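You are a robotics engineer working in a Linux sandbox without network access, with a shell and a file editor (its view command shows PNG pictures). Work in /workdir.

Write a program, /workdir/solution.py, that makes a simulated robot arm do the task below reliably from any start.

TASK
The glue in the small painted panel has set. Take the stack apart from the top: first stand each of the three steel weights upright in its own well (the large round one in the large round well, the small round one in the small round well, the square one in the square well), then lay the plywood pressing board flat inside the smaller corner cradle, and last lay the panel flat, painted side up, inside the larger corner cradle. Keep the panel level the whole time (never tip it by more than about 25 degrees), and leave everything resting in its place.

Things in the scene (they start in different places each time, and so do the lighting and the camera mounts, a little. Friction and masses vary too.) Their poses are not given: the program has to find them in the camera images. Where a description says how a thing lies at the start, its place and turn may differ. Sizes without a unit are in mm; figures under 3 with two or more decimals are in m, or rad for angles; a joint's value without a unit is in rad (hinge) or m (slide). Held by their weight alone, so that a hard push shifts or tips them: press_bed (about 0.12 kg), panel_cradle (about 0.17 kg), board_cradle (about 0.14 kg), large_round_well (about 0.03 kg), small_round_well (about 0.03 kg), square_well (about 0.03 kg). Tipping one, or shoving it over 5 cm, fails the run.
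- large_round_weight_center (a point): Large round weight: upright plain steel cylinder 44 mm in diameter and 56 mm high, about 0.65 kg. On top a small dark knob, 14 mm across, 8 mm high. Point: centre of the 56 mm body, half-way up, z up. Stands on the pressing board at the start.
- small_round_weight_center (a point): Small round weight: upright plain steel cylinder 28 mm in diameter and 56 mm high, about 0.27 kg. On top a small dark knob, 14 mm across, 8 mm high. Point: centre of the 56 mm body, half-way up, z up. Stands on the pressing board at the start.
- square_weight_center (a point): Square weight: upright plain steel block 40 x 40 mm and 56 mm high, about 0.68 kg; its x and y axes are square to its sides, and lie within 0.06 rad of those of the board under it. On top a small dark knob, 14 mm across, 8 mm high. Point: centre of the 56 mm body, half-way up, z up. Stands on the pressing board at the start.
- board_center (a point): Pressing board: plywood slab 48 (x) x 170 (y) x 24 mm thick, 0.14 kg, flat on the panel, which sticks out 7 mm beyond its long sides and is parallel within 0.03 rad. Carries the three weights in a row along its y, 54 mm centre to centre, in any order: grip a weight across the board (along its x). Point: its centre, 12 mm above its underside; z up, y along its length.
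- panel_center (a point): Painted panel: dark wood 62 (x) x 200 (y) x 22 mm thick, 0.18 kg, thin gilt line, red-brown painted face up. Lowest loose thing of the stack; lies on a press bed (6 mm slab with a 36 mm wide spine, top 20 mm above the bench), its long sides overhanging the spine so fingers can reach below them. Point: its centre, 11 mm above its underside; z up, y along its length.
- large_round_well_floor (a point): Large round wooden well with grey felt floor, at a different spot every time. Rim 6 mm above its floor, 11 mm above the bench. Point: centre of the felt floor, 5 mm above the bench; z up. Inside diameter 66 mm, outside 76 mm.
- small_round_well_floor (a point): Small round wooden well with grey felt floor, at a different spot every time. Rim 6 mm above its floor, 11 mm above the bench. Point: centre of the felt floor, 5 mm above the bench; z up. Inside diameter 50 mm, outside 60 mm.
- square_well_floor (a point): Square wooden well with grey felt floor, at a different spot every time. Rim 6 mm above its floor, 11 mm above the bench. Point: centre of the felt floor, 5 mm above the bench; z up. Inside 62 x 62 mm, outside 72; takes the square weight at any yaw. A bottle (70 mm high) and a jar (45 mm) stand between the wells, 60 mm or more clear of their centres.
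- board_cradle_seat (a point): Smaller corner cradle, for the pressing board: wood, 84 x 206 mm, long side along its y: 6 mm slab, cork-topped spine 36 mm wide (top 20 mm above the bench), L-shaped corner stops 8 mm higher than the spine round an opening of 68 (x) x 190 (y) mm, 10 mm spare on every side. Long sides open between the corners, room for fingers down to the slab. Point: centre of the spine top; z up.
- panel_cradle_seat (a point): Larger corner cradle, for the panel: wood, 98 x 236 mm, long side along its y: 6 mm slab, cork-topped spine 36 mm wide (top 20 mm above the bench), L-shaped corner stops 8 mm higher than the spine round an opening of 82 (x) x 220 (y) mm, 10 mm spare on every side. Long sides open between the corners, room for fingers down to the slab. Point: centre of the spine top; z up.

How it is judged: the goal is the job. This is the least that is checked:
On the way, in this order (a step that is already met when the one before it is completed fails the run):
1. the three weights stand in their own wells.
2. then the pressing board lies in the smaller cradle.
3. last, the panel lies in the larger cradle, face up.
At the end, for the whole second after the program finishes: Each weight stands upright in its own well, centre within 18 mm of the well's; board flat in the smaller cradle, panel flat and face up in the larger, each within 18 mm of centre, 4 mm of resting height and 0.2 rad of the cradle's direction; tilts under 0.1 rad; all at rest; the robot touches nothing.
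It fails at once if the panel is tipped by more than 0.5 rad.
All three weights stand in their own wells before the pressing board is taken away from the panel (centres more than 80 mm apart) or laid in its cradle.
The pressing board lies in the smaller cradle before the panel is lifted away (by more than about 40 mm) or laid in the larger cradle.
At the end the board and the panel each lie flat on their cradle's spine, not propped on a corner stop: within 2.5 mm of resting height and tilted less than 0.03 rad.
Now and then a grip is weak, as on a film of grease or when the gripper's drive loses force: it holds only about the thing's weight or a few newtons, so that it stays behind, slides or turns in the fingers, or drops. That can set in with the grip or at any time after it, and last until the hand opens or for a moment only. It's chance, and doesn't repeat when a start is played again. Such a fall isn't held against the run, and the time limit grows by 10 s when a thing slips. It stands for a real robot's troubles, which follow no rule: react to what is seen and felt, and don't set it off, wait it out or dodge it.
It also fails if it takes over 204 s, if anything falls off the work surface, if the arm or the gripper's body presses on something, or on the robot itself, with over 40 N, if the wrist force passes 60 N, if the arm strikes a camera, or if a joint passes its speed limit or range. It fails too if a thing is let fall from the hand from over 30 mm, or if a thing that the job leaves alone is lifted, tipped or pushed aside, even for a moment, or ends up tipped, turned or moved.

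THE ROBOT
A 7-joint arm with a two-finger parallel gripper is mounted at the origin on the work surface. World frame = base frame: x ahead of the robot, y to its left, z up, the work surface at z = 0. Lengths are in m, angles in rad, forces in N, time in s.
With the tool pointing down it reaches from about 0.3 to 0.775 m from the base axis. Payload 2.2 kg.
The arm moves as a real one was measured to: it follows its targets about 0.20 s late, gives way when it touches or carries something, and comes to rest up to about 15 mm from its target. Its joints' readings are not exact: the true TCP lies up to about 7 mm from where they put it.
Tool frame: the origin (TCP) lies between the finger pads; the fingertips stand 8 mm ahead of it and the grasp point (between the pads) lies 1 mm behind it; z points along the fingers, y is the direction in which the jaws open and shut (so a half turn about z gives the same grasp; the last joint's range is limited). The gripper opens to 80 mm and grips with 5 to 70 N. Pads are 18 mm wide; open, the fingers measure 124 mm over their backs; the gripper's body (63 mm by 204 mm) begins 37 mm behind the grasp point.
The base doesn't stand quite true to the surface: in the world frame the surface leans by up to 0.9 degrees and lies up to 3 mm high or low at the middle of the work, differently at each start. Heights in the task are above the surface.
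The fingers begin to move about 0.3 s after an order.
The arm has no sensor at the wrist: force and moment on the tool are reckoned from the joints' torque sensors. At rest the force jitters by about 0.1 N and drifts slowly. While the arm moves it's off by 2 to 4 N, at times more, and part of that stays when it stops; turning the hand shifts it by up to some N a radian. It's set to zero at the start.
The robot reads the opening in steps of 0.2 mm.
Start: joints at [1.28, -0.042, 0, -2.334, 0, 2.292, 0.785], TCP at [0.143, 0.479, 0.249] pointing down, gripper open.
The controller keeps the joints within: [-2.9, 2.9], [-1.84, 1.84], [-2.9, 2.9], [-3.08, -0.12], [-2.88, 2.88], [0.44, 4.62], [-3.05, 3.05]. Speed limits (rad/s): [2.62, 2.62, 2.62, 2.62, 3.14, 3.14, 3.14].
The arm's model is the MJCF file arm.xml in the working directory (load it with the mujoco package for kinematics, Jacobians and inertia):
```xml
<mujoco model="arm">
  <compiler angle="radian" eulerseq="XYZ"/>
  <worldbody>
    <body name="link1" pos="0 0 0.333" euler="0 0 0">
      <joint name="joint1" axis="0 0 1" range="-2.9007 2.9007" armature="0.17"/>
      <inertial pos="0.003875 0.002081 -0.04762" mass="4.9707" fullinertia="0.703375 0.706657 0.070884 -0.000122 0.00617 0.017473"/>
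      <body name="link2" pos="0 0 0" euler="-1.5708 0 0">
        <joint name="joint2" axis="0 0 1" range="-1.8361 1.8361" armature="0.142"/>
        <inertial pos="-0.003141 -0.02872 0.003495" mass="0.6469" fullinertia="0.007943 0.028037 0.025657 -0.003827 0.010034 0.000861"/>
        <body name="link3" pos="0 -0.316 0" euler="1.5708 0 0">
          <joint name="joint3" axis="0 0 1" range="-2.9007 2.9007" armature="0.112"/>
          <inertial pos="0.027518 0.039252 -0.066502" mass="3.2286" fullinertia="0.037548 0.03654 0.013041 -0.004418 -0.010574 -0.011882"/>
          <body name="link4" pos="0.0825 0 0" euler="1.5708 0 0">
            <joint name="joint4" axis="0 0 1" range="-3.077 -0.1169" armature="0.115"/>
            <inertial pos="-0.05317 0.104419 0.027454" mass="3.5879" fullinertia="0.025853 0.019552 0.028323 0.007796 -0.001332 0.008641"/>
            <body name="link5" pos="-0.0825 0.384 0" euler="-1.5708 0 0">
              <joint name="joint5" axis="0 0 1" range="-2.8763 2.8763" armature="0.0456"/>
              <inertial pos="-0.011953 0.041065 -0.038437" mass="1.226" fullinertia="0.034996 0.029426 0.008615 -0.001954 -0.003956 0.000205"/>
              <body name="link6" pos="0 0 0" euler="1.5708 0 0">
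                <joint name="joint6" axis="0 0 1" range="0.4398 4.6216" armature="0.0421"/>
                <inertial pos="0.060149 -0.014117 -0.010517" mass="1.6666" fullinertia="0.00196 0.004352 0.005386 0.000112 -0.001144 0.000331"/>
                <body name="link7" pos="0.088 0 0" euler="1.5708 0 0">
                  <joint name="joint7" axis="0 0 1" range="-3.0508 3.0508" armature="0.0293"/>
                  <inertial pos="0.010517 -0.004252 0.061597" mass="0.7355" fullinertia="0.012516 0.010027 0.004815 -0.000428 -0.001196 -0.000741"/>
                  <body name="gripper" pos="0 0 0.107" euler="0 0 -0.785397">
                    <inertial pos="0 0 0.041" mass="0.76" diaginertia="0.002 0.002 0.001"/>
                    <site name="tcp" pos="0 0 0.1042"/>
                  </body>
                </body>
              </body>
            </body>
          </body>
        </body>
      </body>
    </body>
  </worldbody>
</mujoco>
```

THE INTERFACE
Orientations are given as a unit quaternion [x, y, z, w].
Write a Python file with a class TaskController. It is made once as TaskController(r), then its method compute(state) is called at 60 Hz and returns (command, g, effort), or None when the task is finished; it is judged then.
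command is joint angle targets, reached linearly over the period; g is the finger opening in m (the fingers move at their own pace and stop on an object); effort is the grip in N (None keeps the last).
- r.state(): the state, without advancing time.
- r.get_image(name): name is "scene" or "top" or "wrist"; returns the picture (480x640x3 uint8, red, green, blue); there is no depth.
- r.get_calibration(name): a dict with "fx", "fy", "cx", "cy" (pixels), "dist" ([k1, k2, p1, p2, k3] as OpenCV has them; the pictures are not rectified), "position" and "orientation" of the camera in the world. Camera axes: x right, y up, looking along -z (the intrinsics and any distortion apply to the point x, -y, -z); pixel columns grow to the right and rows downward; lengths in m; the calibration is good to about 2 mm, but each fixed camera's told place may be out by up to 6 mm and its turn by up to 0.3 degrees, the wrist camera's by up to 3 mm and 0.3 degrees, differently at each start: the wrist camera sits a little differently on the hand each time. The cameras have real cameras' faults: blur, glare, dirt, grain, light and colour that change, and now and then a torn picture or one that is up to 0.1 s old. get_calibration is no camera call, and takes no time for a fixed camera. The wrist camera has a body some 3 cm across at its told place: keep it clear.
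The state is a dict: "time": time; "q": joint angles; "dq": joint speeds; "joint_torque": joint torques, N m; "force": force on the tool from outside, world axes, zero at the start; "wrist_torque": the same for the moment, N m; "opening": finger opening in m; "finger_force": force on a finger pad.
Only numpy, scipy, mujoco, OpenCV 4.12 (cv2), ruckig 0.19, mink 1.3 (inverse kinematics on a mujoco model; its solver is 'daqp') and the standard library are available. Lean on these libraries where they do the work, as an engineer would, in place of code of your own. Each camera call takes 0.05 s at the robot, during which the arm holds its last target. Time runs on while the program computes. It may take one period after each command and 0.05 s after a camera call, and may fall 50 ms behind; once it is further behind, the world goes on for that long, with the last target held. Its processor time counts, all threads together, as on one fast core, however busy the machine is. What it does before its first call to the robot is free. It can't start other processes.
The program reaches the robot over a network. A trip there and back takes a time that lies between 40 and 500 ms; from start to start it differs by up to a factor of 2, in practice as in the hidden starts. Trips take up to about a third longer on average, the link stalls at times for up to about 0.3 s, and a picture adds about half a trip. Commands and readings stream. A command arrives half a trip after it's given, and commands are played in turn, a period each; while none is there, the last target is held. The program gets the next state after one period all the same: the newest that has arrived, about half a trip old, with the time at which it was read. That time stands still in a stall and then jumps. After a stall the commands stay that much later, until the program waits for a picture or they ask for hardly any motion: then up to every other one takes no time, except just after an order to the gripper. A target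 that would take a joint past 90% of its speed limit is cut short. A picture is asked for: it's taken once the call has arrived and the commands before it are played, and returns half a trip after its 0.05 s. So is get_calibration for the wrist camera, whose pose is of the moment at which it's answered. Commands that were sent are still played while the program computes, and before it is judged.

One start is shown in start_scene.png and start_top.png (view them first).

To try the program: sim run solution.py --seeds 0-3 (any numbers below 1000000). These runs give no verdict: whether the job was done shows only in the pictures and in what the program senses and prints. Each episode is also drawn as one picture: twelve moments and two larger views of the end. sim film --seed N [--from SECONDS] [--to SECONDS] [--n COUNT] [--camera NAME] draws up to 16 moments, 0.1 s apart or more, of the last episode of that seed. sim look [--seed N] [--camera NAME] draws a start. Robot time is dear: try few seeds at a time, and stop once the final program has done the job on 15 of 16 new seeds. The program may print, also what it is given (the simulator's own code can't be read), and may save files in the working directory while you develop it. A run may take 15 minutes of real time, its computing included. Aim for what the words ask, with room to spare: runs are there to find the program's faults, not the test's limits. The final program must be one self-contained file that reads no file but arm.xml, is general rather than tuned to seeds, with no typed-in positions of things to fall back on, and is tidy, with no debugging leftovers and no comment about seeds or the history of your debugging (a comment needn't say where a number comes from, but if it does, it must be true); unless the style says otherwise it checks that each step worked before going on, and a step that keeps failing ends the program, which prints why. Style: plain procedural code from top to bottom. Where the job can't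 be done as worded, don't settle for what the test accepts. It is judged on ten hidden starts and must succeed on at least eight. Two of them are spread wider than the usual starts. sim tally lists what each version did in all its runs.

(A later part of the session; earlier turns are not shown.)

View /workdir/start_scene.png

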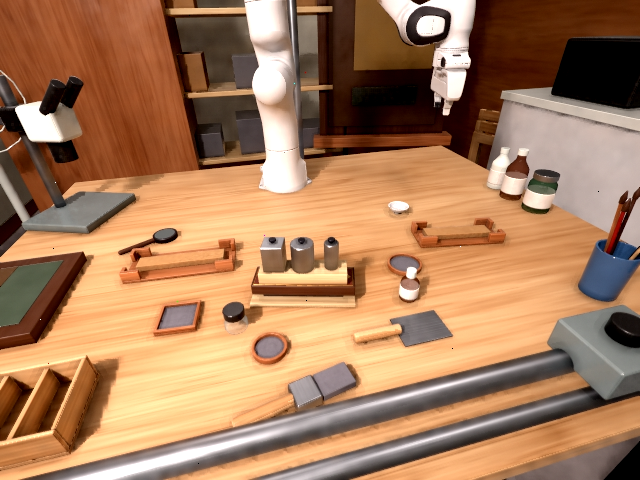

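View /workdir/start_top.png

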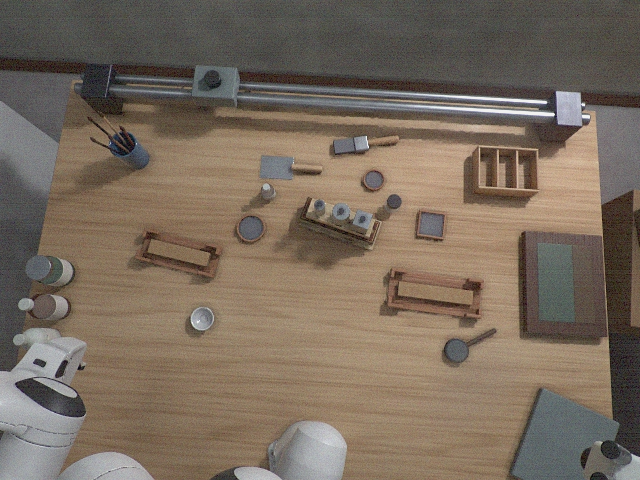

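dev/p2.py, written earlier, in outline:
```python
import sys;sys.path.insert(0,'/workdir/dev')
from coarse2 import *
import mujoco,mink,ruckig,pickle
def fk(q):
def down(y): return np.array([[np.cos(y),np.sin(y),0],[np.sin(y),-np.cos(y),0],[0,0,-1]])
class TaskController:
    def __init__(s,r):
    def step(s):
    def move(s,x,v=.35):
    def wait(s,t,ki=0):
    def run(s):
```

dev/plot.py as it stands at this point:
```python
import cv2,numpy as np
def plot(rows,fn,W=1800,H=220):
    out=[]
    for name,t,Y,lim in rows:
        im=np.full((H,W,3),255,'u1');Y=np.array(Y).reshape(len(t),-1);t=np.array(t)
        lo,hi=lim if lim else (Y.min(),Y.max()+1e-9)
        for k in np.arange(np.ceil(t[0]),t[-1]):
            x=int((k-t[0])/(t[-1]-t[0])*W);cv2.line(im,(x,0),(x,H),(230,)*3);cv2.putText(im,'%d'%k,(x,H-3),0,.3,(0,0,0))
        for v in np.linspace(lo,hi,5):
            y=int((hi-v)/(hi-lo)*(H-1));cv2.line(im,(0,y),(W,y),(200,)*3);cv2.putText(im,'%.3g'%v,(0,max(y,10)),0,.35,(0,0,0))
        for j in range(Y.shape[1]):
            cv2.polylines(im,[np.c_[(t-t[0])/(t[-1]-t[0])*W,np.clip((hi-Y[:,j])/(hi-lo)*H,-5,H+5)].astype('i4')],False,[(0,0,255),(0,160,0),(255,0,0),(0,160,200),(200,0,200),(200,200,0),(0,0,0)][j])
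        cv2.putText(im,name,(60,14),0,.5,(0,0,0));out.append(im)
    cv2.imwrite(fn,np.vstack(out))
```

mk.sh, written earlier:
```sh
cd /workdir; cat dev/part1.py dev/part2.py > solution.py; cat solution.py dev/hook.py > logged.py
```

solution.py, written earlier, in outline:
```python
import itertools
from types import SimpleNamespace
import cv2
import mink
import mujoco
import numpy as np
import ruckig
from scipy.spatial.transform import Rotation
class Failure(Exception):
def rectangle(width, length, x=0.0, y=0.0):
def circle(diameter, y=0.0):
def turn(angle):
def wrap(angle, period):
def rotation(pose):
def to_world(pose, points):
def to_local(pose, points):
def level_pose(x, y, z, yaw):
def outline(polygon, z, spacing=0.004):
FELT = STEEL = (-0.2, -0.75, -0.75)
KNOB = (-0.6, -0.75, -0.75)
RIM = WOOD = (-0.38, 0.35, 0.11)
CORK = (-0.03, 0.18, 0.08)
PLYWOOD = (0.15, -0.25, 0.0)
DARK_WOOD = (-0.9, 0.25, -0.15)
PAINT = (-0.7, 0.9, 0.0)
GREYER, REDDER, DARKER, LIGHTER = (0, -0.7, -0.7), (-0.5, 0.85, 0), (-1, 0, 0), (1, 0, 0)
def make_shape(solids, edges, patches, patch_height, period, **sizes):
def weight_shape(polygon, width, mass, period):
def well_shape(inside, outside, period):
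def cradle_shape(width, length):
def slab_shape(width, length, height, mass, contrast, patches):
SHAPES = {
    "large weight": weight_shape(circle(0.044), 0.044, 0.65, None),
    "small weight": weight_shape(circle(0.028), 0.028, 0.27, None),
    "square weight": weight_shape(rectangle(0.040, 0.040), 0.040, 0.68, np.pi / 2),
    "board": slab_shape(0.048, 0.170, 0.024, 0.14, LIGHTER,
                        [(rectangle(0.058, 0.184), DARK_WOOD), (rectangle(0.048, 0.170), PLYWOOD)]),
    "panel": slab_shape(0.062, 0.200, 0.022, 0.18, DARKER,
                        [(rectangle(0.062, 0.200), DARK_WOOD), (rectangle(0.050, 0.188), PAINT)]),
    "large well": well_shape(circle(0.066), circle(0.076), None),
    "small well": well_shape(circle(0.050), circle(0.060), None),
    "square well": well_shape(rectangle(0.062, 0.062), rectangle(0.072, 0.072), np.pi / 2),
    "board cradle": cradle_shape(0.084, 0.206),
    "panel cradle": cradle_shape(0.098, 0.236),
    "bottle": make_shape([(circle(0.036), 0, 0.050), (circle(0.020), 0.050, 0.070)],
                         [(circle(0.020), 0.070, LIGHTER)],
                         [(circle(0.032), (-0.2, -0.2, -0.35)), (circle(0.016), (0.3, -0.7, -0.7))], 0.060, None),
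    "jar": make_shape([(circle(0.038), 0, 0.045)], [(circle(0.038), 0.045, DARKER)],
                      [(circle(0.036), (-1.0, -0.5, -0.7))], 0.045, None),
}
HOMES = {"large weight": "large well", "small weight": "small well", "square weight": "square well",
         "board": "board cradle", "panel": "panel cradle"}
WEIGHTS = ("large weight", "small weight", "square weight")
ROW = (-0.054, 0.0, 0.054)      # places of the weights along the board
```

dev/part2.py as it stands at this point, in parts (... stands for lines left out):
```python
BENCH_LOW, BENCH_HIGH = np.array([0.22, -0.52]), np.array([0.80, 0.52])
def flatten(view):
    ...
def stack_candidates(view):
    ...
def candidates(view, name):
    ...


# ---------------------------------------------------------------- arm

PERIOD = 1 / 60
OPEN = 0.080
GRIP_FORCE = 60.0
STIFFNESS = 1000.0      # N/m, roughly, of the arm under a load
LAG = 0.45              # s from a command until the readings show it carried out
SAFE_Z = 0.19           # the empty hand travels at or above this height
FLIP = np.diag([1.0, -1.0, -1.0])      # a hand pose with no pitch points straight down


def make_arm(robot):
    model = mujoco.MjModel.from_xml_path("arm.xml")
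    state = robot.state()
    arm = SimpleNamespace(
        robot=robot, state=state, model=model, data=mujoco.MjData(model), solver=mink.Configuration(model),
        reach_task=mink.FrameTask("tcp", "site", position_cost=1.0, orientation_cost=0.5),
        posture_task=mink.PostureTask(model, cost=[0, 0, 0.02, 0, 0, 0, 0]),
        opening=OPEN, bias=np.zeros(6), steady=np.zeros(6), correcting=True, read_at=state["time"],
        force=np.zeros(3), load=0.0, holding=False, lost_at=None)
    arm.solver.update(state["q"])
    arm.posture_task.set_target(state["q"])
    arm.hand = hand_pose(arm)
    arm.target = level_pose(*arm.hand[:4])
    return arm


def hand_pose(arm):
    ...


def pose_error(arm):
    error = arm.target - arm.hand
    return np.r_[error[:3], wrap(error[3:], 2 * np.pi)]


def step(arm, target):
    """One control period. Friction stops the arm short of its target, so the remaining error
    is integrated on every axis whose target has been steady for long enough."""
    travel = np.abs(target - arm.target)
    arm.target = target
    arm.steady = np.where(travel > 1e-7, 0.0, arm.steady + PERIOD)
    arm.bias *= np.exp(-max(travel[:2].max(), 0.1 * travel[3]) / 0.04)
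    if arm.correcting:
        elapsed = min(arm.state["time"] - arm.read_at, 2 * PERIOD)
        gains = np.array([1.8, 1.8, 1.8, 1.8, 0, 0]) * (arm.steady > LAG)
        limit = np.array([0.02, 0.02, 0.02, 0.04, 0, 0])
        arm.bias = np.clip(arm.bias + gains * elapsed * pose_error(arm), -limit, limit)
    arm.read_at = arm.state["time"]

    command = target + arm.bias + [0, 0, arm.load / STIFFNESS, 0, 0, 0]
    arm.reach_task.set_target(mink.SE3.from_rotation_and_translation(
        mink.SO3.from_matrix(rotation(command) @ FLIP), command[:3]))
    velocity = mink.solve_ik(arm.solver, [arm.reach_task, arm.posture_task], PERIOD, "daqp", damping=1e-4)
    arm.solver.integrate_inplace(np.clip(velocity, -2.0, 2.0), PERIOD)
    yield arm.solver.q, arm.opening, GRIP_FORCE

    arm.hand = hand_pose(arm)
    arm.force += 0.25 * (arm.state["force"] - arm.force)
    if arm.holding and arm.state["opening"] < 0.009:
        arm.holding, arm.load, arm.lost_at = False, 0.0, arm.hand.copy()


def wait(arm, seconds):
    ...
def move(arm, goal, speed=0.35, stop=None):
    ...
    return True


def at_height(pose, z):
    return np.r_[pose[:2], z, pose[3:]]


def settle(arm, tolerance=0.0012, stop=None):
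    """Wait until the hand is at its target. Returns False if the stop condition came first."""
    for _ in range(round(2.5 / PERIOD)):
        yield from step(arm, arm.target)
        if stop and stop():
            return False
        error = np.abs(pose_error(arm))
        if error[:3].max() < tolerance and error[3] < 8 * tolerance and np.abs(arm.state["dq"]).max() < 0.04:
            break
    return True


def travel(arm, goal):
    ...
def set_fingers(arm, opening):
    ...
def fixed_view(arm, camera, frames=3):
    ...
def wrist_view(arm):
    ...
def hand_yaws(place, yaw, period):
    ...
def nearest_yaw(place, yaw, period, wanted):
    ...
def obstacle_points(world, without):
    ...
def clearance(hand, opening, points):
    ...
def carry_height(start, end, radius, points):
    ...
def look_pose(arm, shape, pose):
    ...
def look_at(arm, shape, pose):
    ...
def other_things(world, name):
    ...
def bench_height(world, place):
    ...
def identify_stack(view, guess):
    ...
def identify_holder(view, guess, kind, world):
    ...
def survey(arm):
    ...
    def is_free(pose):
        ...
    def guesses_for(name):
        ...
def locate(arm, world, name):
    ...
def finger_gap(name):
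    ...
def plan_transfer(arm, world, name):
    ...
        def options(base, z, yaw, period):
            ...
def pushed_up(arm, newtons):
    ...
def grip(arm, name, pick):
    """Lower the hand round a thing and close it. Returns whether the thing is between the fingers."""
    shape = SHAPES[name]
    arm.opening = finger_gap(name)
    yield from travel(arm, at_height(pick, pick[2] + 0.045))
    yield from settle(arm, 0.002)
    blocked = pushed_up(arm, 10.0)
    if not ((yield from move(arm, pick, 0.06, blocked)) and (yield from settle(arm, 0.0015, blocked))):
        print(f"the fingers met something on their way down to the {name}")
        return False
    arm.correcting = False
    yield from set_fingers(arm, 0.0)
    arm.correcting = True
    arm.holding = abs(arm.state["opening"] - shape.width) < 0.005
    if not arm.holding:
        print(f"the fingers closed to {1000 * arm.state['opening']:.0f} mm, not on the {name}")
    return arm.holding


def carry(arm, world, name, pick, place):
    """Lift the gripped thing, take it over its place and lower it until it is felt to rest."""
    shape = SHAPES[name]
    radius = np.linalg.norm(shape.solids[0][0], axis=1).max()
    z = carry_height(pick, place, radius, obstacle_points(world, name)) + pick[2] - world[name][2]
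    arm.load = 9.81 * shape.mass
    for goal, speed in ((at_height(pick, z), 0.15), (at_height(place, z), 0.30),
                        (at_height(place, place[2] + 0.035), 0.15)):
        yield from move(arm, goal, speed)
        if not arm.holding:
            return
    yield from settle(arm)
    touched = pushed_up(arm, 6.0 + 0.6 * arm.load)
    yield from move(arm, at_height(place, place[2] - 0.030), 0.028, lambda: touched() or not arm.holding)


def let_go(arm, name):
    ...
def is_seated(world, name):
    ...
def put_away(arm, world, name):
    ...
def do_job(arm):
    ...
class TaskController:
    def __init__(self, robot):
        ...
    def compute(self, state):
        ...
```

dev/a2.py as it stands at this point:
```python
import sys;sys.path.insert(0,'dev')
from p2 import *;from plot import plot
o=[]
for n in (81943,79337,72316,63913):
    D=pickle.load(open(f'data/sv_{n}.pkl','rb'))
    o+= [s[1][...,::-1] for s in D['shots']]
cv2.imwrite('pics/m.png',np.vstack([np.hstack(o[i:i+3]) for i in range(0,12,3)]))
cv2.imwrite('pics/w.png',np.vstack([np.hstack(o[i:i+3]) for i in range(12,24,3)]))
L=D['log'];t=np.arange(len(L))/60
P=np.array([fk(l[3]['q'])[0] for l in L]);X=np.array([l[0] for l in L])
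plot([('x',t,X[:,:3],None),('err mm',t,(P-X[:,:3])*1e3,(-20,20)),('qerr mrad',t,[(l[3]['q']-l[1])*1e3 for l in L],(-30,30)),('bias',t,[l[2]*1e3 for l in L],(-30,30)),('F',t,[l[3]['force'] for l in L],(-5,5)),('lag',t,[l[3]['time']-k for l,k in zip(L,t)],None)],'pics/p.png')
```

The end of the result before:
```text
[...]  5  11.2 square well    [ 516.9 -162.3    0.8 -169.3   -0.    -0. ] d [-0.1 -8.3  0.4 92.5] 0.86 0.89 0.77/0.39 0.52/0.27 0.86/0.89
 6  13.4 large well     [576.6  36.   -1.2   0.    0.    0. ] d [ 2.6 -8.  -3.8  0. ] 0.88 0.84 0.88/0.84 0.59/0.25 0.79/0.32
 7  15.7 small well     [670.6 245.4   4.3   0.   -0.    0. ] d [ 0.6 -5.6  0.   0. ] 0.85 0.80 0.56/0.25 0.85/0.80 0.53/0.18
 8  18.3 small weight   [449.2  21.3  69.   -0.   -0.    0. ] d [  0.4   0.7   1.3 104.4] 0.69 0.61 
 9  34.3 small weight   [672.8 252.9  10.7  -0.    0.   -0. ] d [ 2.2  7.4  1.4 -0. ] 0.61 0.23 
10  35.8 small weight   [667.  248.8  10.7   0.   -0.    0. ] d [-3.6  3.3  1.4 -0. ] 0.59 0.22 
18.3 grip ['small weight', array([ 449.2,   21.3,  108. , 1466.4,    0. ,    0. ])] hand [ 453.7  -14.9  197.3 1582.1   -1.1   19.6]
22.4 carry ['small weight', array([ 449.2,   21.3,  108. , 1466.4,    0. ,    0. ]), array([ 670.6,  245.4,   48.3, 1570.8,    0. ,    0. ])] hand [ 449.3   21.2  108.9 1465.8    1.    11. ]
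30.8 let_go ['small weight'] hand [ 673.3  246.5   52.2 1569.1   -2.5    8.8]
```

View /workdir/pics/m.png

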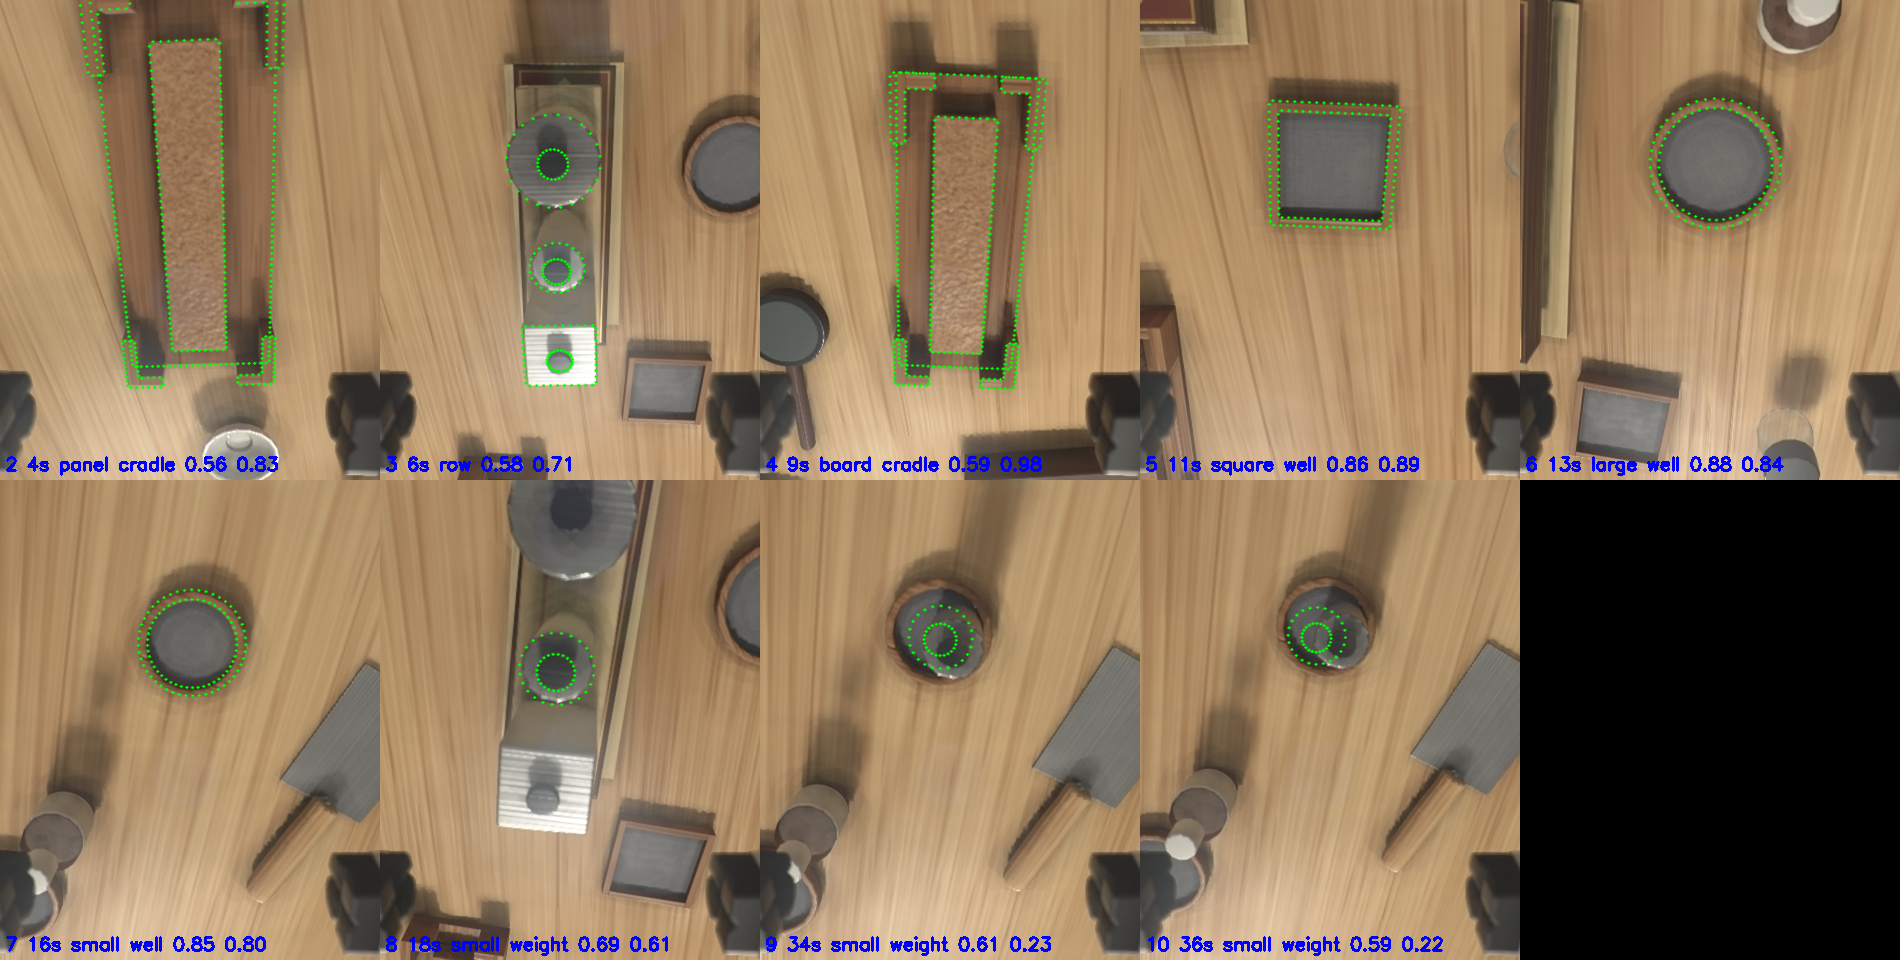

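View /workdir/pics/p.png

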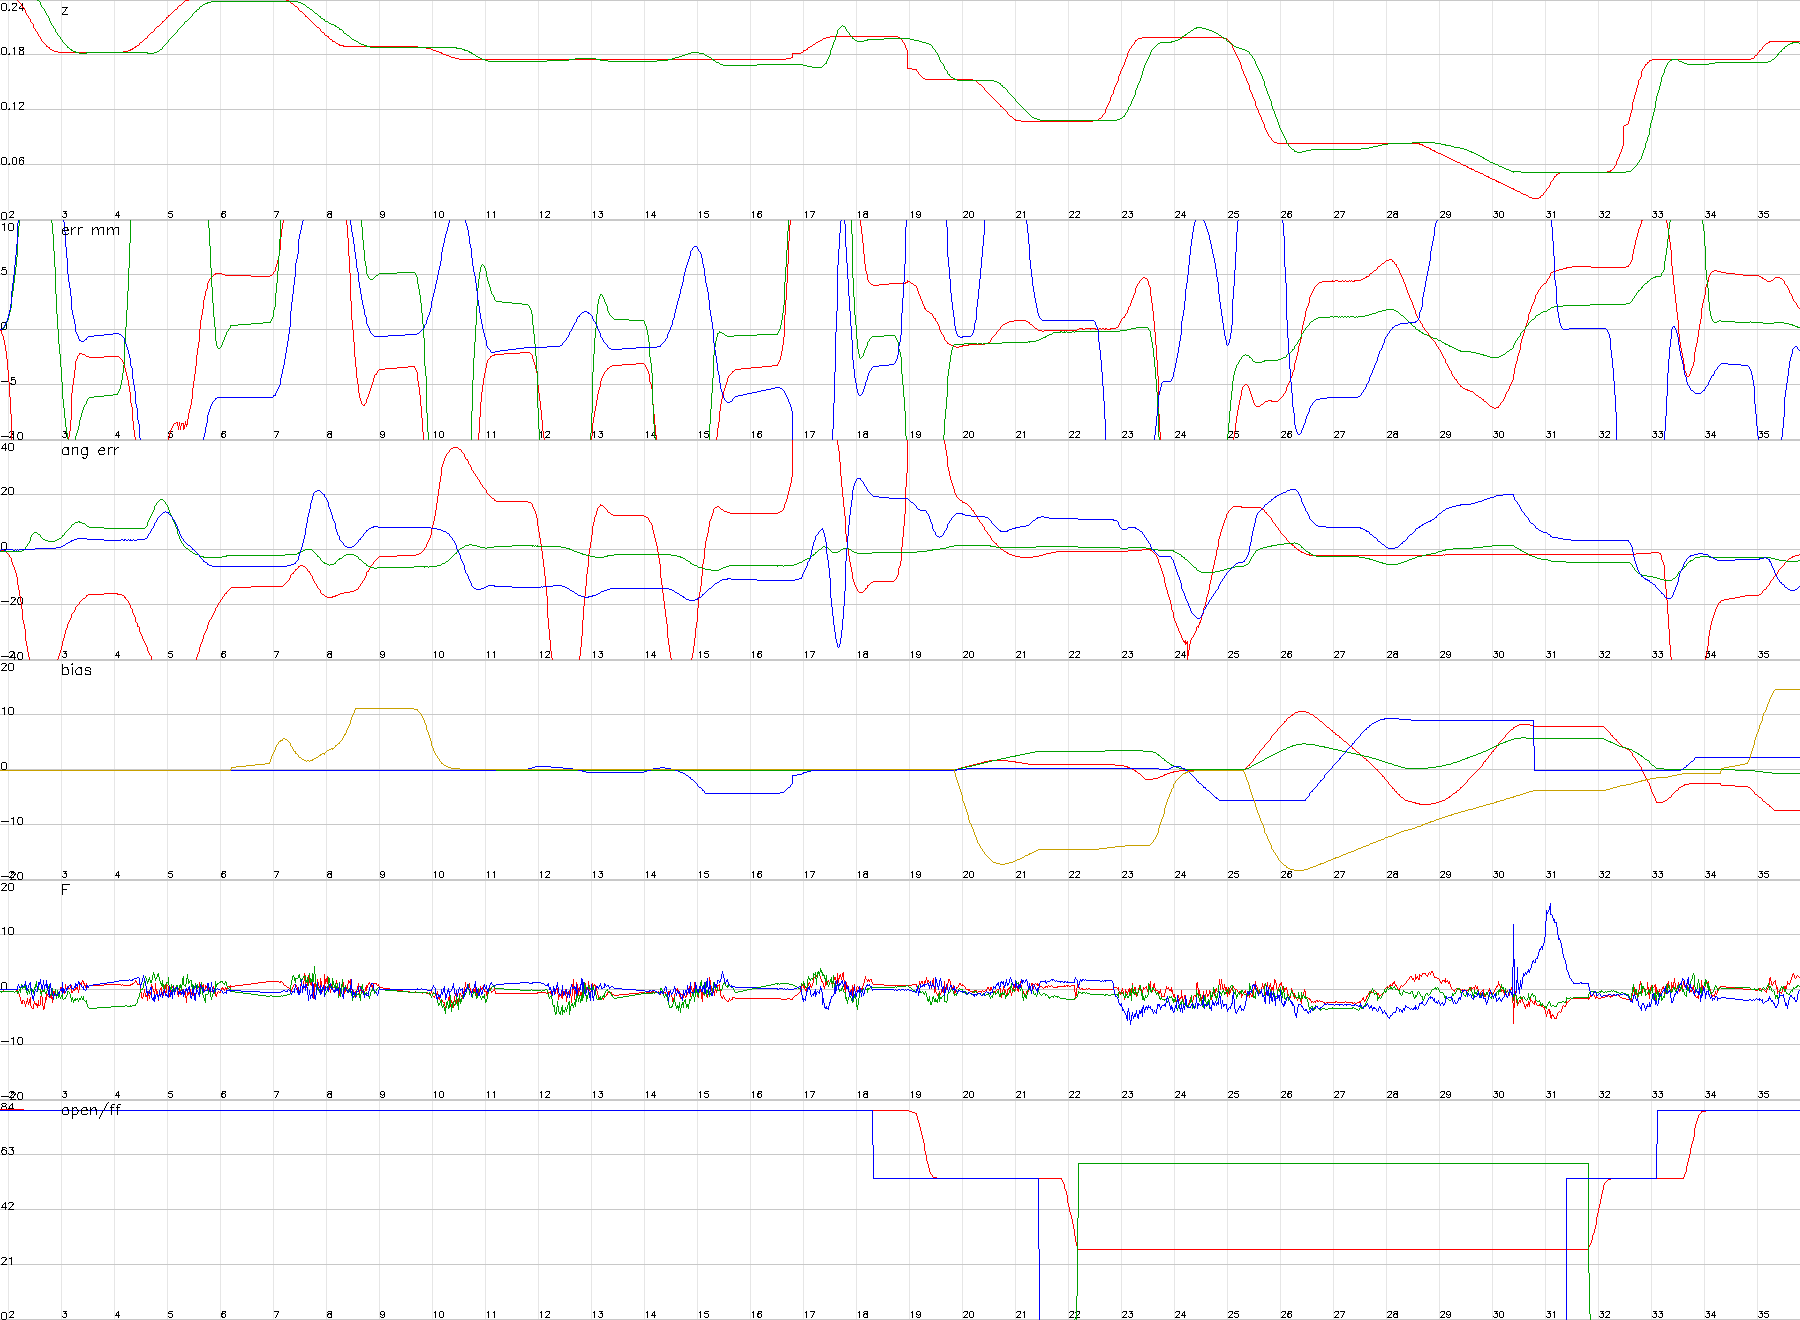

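```bash
cd /workdir; cat > dev/id.py <<'E'
import sys;sys.path.insert(0,'dev')
from p2 import *
from scipy.ndimage import gaussian_filter1d as G
np.set_printoptions(precision=2,suppress=True,linewidth=200)
Kq=np.array([40,30,50,25,35,25,10.]);Dq=np.array([4,6,5,5,3,2,1.])
def mats(q):
    d.qpos[:]=q;mujoco.mj_forward(m,d);J=np.zeros((6,7));mujoco.mj_jacSite(m,d,J[:3],J[3:],0);M=np.zeros((7,7))
    for i in range(7):mujoco.mj_mulM(m,d,M[i],np.eye(7)[i])
    return J,M
for n in (79337,72316,63913,81943):
    L=pickle.load(open(f'data/sv_{n}.pkl','rb'))['log'][2:]
    C=np.array([l[1]+l[2] for l in L]);Q=np.array([l[3]['q'] for l in L]);t=np.array([l[3]['time'] for l in L]);V=np.array([l[3]['dq'] for l in L])
    ok=G((abs(np.gradient(t)-1/60)>.006)*1.,8)<.02
    V=G(V,1.5,axis=0);A=np.gradient(V,axis=0)*60;JM=[mats(q) for q in Q];best=None
    for dl in range(3,16):
        E=np.roll(C,dl,0)-Q;X=[];Y=[]
        for k in range(30,len(Q)):
            if not ok[k]:continue
            J,M=JM[k];Pt=J[:3].T@J[:3];Pr=J[3:].T@J[3:]
            row=np.c_[Pt@E[k],Pr@E[k],-Pt@V[k],-Pr@V[k],-Dq*V[k],-M@A[k],-np.diag(np.sign(V[k])),np.eye(7)]
            mv=abs(V[k])>.012;X.append(row[mv]);Y.append(-(Kq*E[k])[mv])
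        X=np.vstack(X);Y=np.concatenate(Y)
        Y=Y-X[:,5];X=np.c_[np.delete(X,5,1),-(Y+X[:,5])];Y=Y+X[:,-1]   # scale fixed by inertia
        x=np.linalg.lstsq(X,Y,rcond=None)[0];r=np.std(X@x-Y)
        if best is None or r<best[0]:best=(r,dl,x)
    r,dl,x=best;print(n,'res %.2f'%r,dl,'Kx,Kr,Dx,Dr,Dq',x[:5],'f',x[5:12],'c',x[12:19],'Kq',x[19])
E
python dev/id.py
```

```text
79337 res 0.25 11 Kx,Kr,Dx,Dr,Dq [340.41  23.2   34.97   3.42   1.12] f [ 0.23  0.85  0.33  0.69 -0.    0.72  0.25] c [ 0.23  0.75 -0.04 -0.14  0.   -0.    0.25] Kq 0.8927118993105763
72316 res 0.38 9 Kx,Kr,Dx,Dr,Dq [225.25  18.    29.96   3.67   0.69] f [ 0.3   0.56  0.26  0.51 -0.    0.4   0.41] c [ 0.3   0.52  0.04 -0.11 -0.   -0.01 -0.03] Kq 0.4439030798154114
63913 res 0.28 12 Kx,Kr,Dx,Dr,Dq [329.54  20.61  34.46   2.69   1.16] f [ 0.31  0.86  0.95  0.7  -0.    0.69  0.53] c [ 0.31  0.76  0.39 -0.18  0.    0.02 -0.04] Kq 0.9408453098965189
81943 res 0.55 8 Kx,Kr,Dx,Dr,Dq [153.04  25.58  20.07   4.55   0.7 ] f [0.25 0.37 0.38 0.27 0.   0.46 0.62] c [ 0.25  0.35  0.25 -0.25  0.   -0.05 -0.01] Kq 0.4031936855819945
```

```bash
cd /workdir; cat > dev/plant.py <<'E'
import mujoco,numpy as np
Kq=np.array([40,30,50,25,35,25,10.]);Dq=np.array([4,6,5,5,3,2,1.])
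class Plant:
    def __init__(s,q,f,c,kx=400,kr=15,ks=1,ds=1):
        s.m=mujoco.MjModel.from_xml_path('/workdir/arm.xml');s.m.opt.gravity[:]=0;s.m.opt.timestep=1/240;s.m.dof_frictionloss[:]=f
        s.m.dof_solimp[:,:2]=.9999;s.m.dof_solref[:,0]=.009;s.m.opt.integrator=3;s.m.dof_damping[:]=Dq*ds
        s.d=mujoco.MjData(s.m);s.d.qpos[:]=q;mujoco.mj_forward(s.m,s.d);s.c=c;s.K=np.array([kx]*3+[kr]*3);s.D=np.array([37]*3+[2]*3)*ds;s.ks=ks;s.J=np.zeros((6,7));s.F=np.zeros(3)
    def step(s,qc):
        J=s.J;mujoco.mj_jacSite(s.m,s.d,J[:3],J[3:],0);K=np.diag(Kq*s.ks)+J.T*s.K@J;D=J.T*s.D@J
        for _ in range(4):
            s.d.qfrc_applied[:]=K@(qc-s.d.qpos)-D@s.d.qvel-s.c+J[:3].T@s.F;mujoco.mj_step(s.m,s.d)
        return s.d.qpos.copy()
if __name__=='__main__':
    import pickle,sys
    from scipy.optimize import least_squares
    np.set_printoptions(precision=2,suppress=True,linewidth=200)
    L=pickle.load(open(f'data/sv_{sys.argv[1]}.pkl','rb'))['log'][2:]
    C=np.array([l[1]+l[2] for l in L]);Q=np.array([l[3]['q'] for l in L]);n=np.arange(len(C));V=np.abs(np.array([l[3]['dq'] for l in L])).max(1)
    w=1/(1+V/.1)
    def res(x):
        p=Plant(Q[0],abs(x[:7]),np.r_[0,x[7],0,x[8],0,x[9],0],x[10]*400,x[11]*15,x[12],x[13])
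        S=np.array([p.step(c) for c in np.array([np.interp(n-x[14]*10,n,C[:,j]) for j in range(7)]).T])
        return ((S-Q)*w[:,None]*1e3)[::3].ravel()
    r=least_squares(res,[.5,.9,.6,.75,.6,.6,.35,.5,.1,.1,1,1,1,1,1.05],diff_step=.02,loss='soft_l1',max_nfev=12)
    print(sys.argv[1],r.x[:7],r.x[7:10],r.x[10:],np.std(r.fun),np.median(abs(r.fun)))
E
for n in 79337 72316 63913 81943; do OMP_NUM_THREADS=1 python dev/plant.py $n & done; wait
```

```text
79337 [0.7  1.22 0.71 0.85 1.91 0.66 0.37] [-1.    0.41  0.05] [0.92 0.98 1.02 1.1  1.21] 0.7157784144819677 0.2545895247209796
63913 [0.57 1.05 0.5  0.73 1.22 0.69 0.46] [-0.89  0.43  0.01] [0.92 1.38 0.98 1.14 1.3 ] 0.8543481878040833 0.40646154095927123
81943 [0.58 1.02 0.42 0.78 0.75 0.56 0.32] [-0.85  0.42  0.03] [0.8  0.85 0.93 1.11 1.19] 1.8307043140886647 0.4886370189007143
72316 [0.46 1.   0.39 0.76 0.9  0.65 0.46] [-0.88  0.48  0.06] [0.81 1.39 0.95 1.11 1.23] 1.2349279099741484 0.4295862027770303
```

```bash
cd /workdir; cat > dev/ed.py <<'E'
class Ed:
    def __init__(s,f):s.f=f;s.s=open(f).read()
    def rep(s,a,b):
        assert s.s.count(a)==1,(s.s.count(a),a)
        s.s=s.s.replace(a,b);s.save()
    def between(s,a,b,new):
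        i=s.s.index(a);j=s.s.index(b,i);s.s=s.s[:i]+new+s.s[j:];s.save()
    def save(s):open(s.f,'w').write(s.s)
E
python - <<'E'
import sys;sys.path.insert(0,'dev')
from ed import Ed
e=Ed('dev/part2.py')
e.rep('''STIFFNESS = 1000.0      # N/m, roughly, of the arm under a load
LAG = 0.45 ''','''LAG = 0.35 ''')
e.rep('''points straight down
''','''points straight down

# The arm as a spring and damper with dry friction, fitted to recorded moves.
JOINT_STIFFNESS = np.array([40, 30, 50, 25, 35, 25, 10.0])
JOINT_DAMPING = np.array([4, 6, 5, 5, 3, 2, 1.0])
TOOL_STIFFNESS = np.array([360, 360, 360, 17, 17, 17.0])
TOOL_DAMPING = np.array([37, 37, 37, 2, 2, 2.0])
FRICTION = np.array([0.50, 0.95, 0.40, 0.70, 0.60, 0.57, 0.35])
TORQUE_OFFSET = np.array([0, -0.9, 0, 0.43, 0, 0, 0])
''')
e.rep("force=np.zeros(3), load","sliding=np.zeros(7), torque=np.zeros(7), force=np.zeros(3), load")
e.between("def step(arm","def wait(",'''def lead(arm, velocity):
    """How far the joint targets must lead the wanted angles to overcome friction, damping and load."""
    jacobian = np.zeros((6, 7))
    mujoco.mj_jacSite(arm.model, arm.solver.data, jacobian[:3], jacobian[3:], arm.model.site("tcp").id)
    arm.sliding = np.clip(arm.sliding + velocity * PERIOD / 0.0007, -1, 1)
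    torque = (FRICTION * arm.sliding + TORQUE_OFFSET + JOINT_DAMPING * velocity
              + jacobian.T @ (TOOL_DAMPING * (jacobian @ velocity)) + jacobian[2] * arm.load)
    arm.torque += 0.35 * (torque - arm.torque)
    return np.linalg.solve(np.diag(JOINT_STIFFNESS) + jacobian.T * TOOL_STIFFNESS @ jacobian, arm.torque)


def step(arm, target):
    """One control period. What error is left is integrated on the axes whose target is steady."""
    distance = np.abs(target - arm.target)
    arm.target = target
    arm.steady = np.where(distance > 1e-7, 0.0, arm.steady + PERIOD)
    if max(distance[:2].max(), distance[3]) > 1e-7:
        arm.steady[:] = 0.0
        arm.bias *= np.exp(-max(distance[:2].max(), 0.1 * distance[3]) / 0.04)
    if arm.correcting:
        elapsed = min(arm.state["time"] - arm.read_at, 2 * PERIOD)
        error, slack = pose_error(arm), np.array([0.0004] * 3 + [0.003] * 3)
        error -= np.clip(error, -slack, slack)
        limit = np.array([0.012, 0.012, 0.012, 0.03, 0, 0])
        arm.bias = np.clip(arm.bias + 1.3 * elapsed * error * (arm.steady > LAG), -limit, limit)
    arm.read_at = arm.state["time"]

    wanted = target + arm.bias
    arm.reach_task.set_target(mink.SE3.from_rotation_and_translation(
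        mink.SO3.from_matrix(rotation(wanted) @ FLIP), wanted[:3]))
    velocity = mink.solve_ik(arm.solver, [arm.reach_task, arm.posture_task], PERIOD, "daqp", damping=1e-4)
    velocity = np.clip(velocity, -1.8, 1.8)
    arm.solver.integrate_inplace(velocity, PERIOD)
    yield arm.solver.q + lead(arm, velocity), arm.opening, GRIP_FORCE

    arm.hand = hand_pose(arm)
    arm.force += 0.25 * (arm.state["force"] - arm.force)
    if arm.holding and arm.state["opening"] < 0.009:
        arm.holding, arm.load, arm.lost_at = False, 0.0, arm.hand.copy()


''')
E
sh dev/mk.sh
cat > dev/fake.py <<'E'
import sys;sys.path.insert(0,'dev');sys.path.insert(0,'.')
import solution as S,numpy as np;from plant import Plant;from plot import plot
np.set_printoptions(precision=1,suppress=True,linewidth=200)
def trial(seed,show=False):
    g=np.random.default_rng(seed);q0=np.array([1.28,-.042,0,-2.334,0,2.292,.785])
    P=Plant(q0,np.array([.57,1.07,.5,.78,.9,.64,.4])*g.uniform(.8,1.25,7),np.array([0,-.9,0,.43,0,.04,0])*g.uniform(.8,1.2),360*g.uniform(.9,1.1),17,1,1.11)
    st=lambda t:dict(time=t,q=P.d.qpos.copy(),dq=P.d.qvel+g.normal(0,.003,7),force=np.zeros(3),opening=.08)
    class R: state=lambda s:st(0)
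    a=S.make_arm(R());out=[]
    def job():
        for k in range(3):
            r,t=g.uniform(.42,.6),g.uniform(-.8,.8);p=S.level_pose(r*np.cos(t),r*np.sin(t),.105,1.57+g.uniform(-.4,.4))
            r,t=g.uniform(.55,.73),g.uniform(-.5,.5);w=S.level_pose(r*np.cos(t),r*np.sin(t),.045,1.57+g.uniform(-.4,.4))
            yield from S.travel(a,p+[0,-.035,.09,0,0,0]);yield from S.wait(a,.6)
            yield from S.travel(a,S.at_height(p,.15));t0=a.state['time'];yield from S.settle(a,.002)
            yield from S.move(a,p,.06);yield from S.settle(a,.0015);e1=S.pose_error(a);t1=a.state['time']-t0
            a.load=6.5;P.F[2]=-6.5*g.uniform(.85,1.15)
            yield from S.move(a,S.at_height(p,.2),.15);yield from S.move(a,S.at_height(w,.2),.3);yield from S.move(a,S.at_height(w,.08),.15);t0=a.state['time']
            yield from S.settle(a);t2=a.state['time']-t0
            yield from S.move(a,S.at_height(w,.015),.028,lambda:a.hand[2]<.045);e2=S.pose_error(a)
            a.load=0;P.F[2]=0;out.append(np.r_[np.linalg.norm(e1[:3])*1e3,np.linalg.norm(e2[:2])*1e3,abs(e2[3])*1e3,np.linalg.norm(e2[4:])*1e3,t1,t2])
    Q=[q0]*int(g.integers(10,16));T=[];vm=0
    for k,c in enumerate(job()):
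        Q.append(c[0]);P.step(Q.pop(0));a.state=st(k/60);T.append(np.r_[k/60,a.target,a.hand,a.bias]);vm=max(vm,abs(P.d.qvel).max())
    if show:
        T=np.array(T);t=T[:,0];plot([('z',t,T[:,[3,9]],(0,.24)),('err mm',t,(T[:,7:10]-T[:,1:4])*1e3,(-10,10)),('ang err',t,(T[:,10:13]-T[:,4:7])*1e3,(-40,40)),('bias',t,T[:,13:17]*1e3,(-10,10))],'pics/p.png')
    return out
o=np.vstack([trial(s,s==0) for s in range(14)]);print(o.mean(0),o.max(0))
E
OMP_NUM_THREADS=1 python dev/fake.py
```

View /workdir/pics/p.png

```text
[1.5 0.7 1.8 5.8 3.  1.8] [2.2 1.7 4.5 8.3 4.4 2.5]
```

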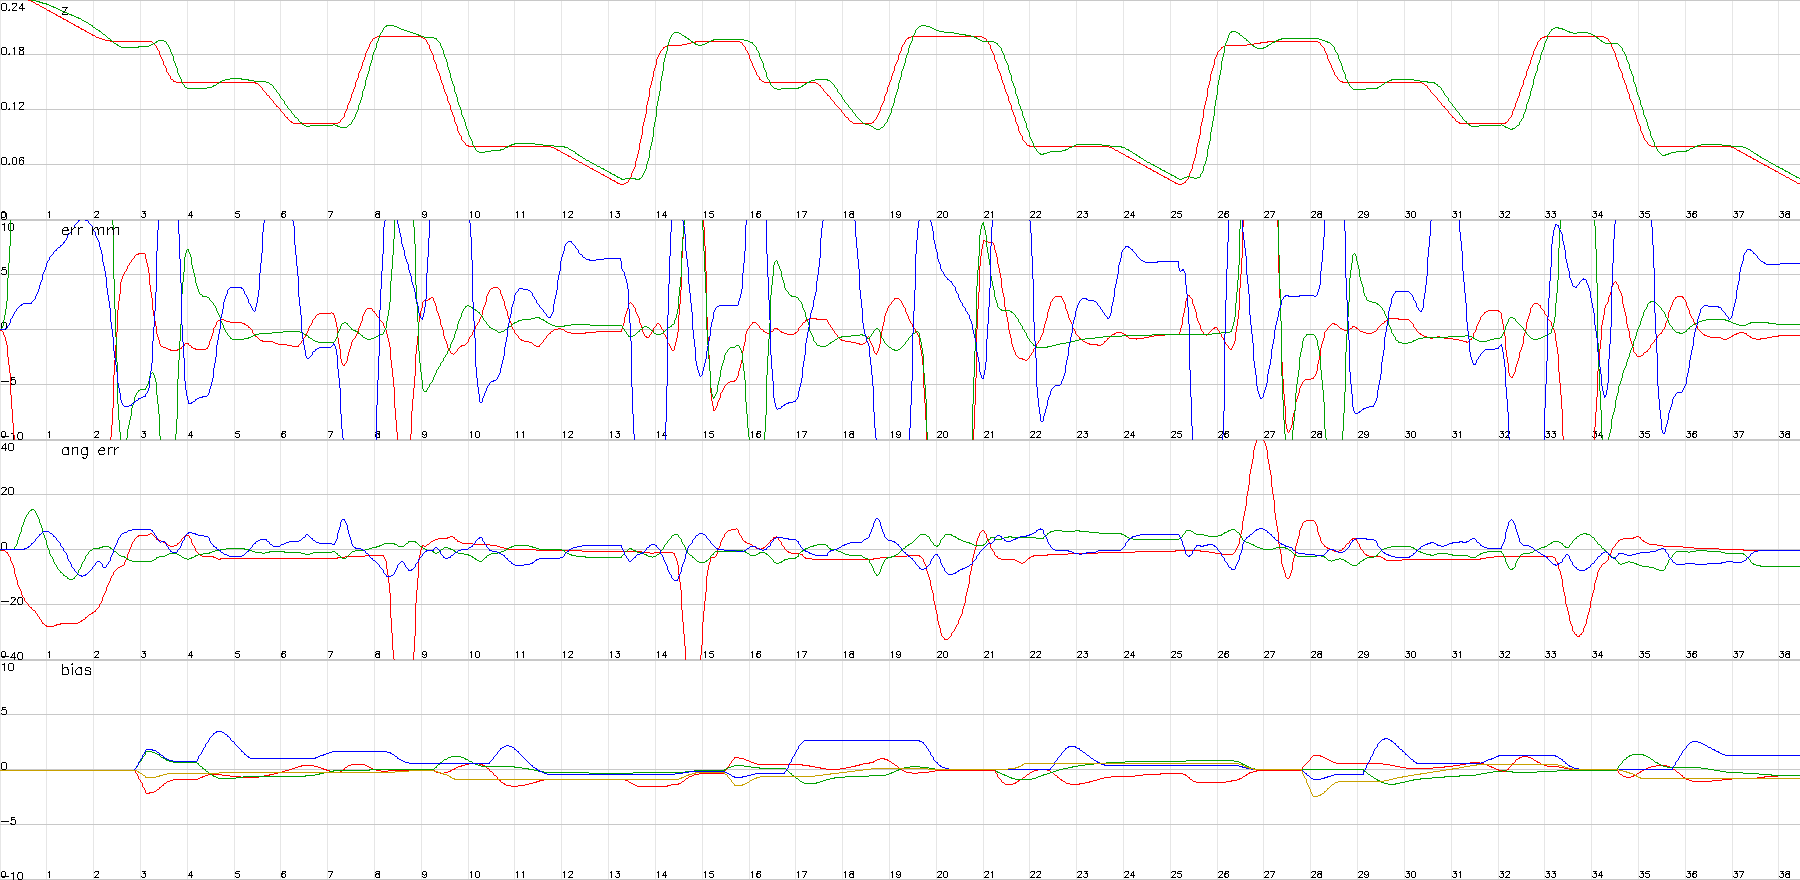

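```bash
cd /workdir; python - <<'E'
import sys;sys.path.insert(0,'dev')
from ed import Ed
e=Ed('dev/part2.py')
e.rep("to overcome friction, damping and load","to overcome friction, damping, inertia and load")
e.rep('''    torque = (FRICTION * arm.sliding + TORQUE_OFFSET + JOINT_DAMPING * velocity
''','''    acceleration = np.clip((velocity - arm.velocity) / PERIOD, -4, 4)
    arm.velocity = velocity
    torque = (FRICTION * arm.sliding + TORQUE_OFFSET + JOINT_DAMPING * velocity
              + arm.solver.get_inertia_matrix() @ acceleration
''')
e.rep("sliding=np.zeros(7),","velocity=np.zeros(7), sliding=np.zeros(7),")
e.rep("def settle(arm, tolerance=0.0012, stop=None):","def settle(arm, height_tolerance=0.006, stop=None):")
e.rep('''        error = np.abs(pose_error(arm))
        if error[:3].max() < tolerance and error[3] < 8 * tolerance and np.abs(arm.state["dq"]).max() < 0.04:
''','''        if (np.all(np.abs(pose_error(arm)[:4]) < [0.0015, 0.0015, height_tolerance, 0.012])
                and np.abs(arm.state["dq"]).max() < 0.04):
''')
e.rep("yield from settle(arm, 0.002)","yield from settle(arm)")
e=Ed('dev/fake.py');e.rep("S.settle(a,.002)","S.settle(a)")
E
sh dev/mk.sh; OMP_NUM_THREADS=1 python dev/fake.py
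python - <<'E'
import pickle,cv2,numpy as np
D=pickle.load(open('/workdir/data/run_72316.pkl','rb'))
cv2.imwrite('/workdir/pics/w.png',np.hstack([cv2.resize(D['views'][i][0][y:y+160,230:390,::-1],None,fx=4,fy=4,interpolation=cv2.INTER_CUBIC) for i,y in ((8,100),(9,80),(10,80))]))
E
```

View /workdir/pics/p.png

View /workdir/pics/w.png

```text
[1.2 0.4 1.7 2.2 1.5 0.1] [1.8 0.7 3.4 5.3 2.2 0.2]
```

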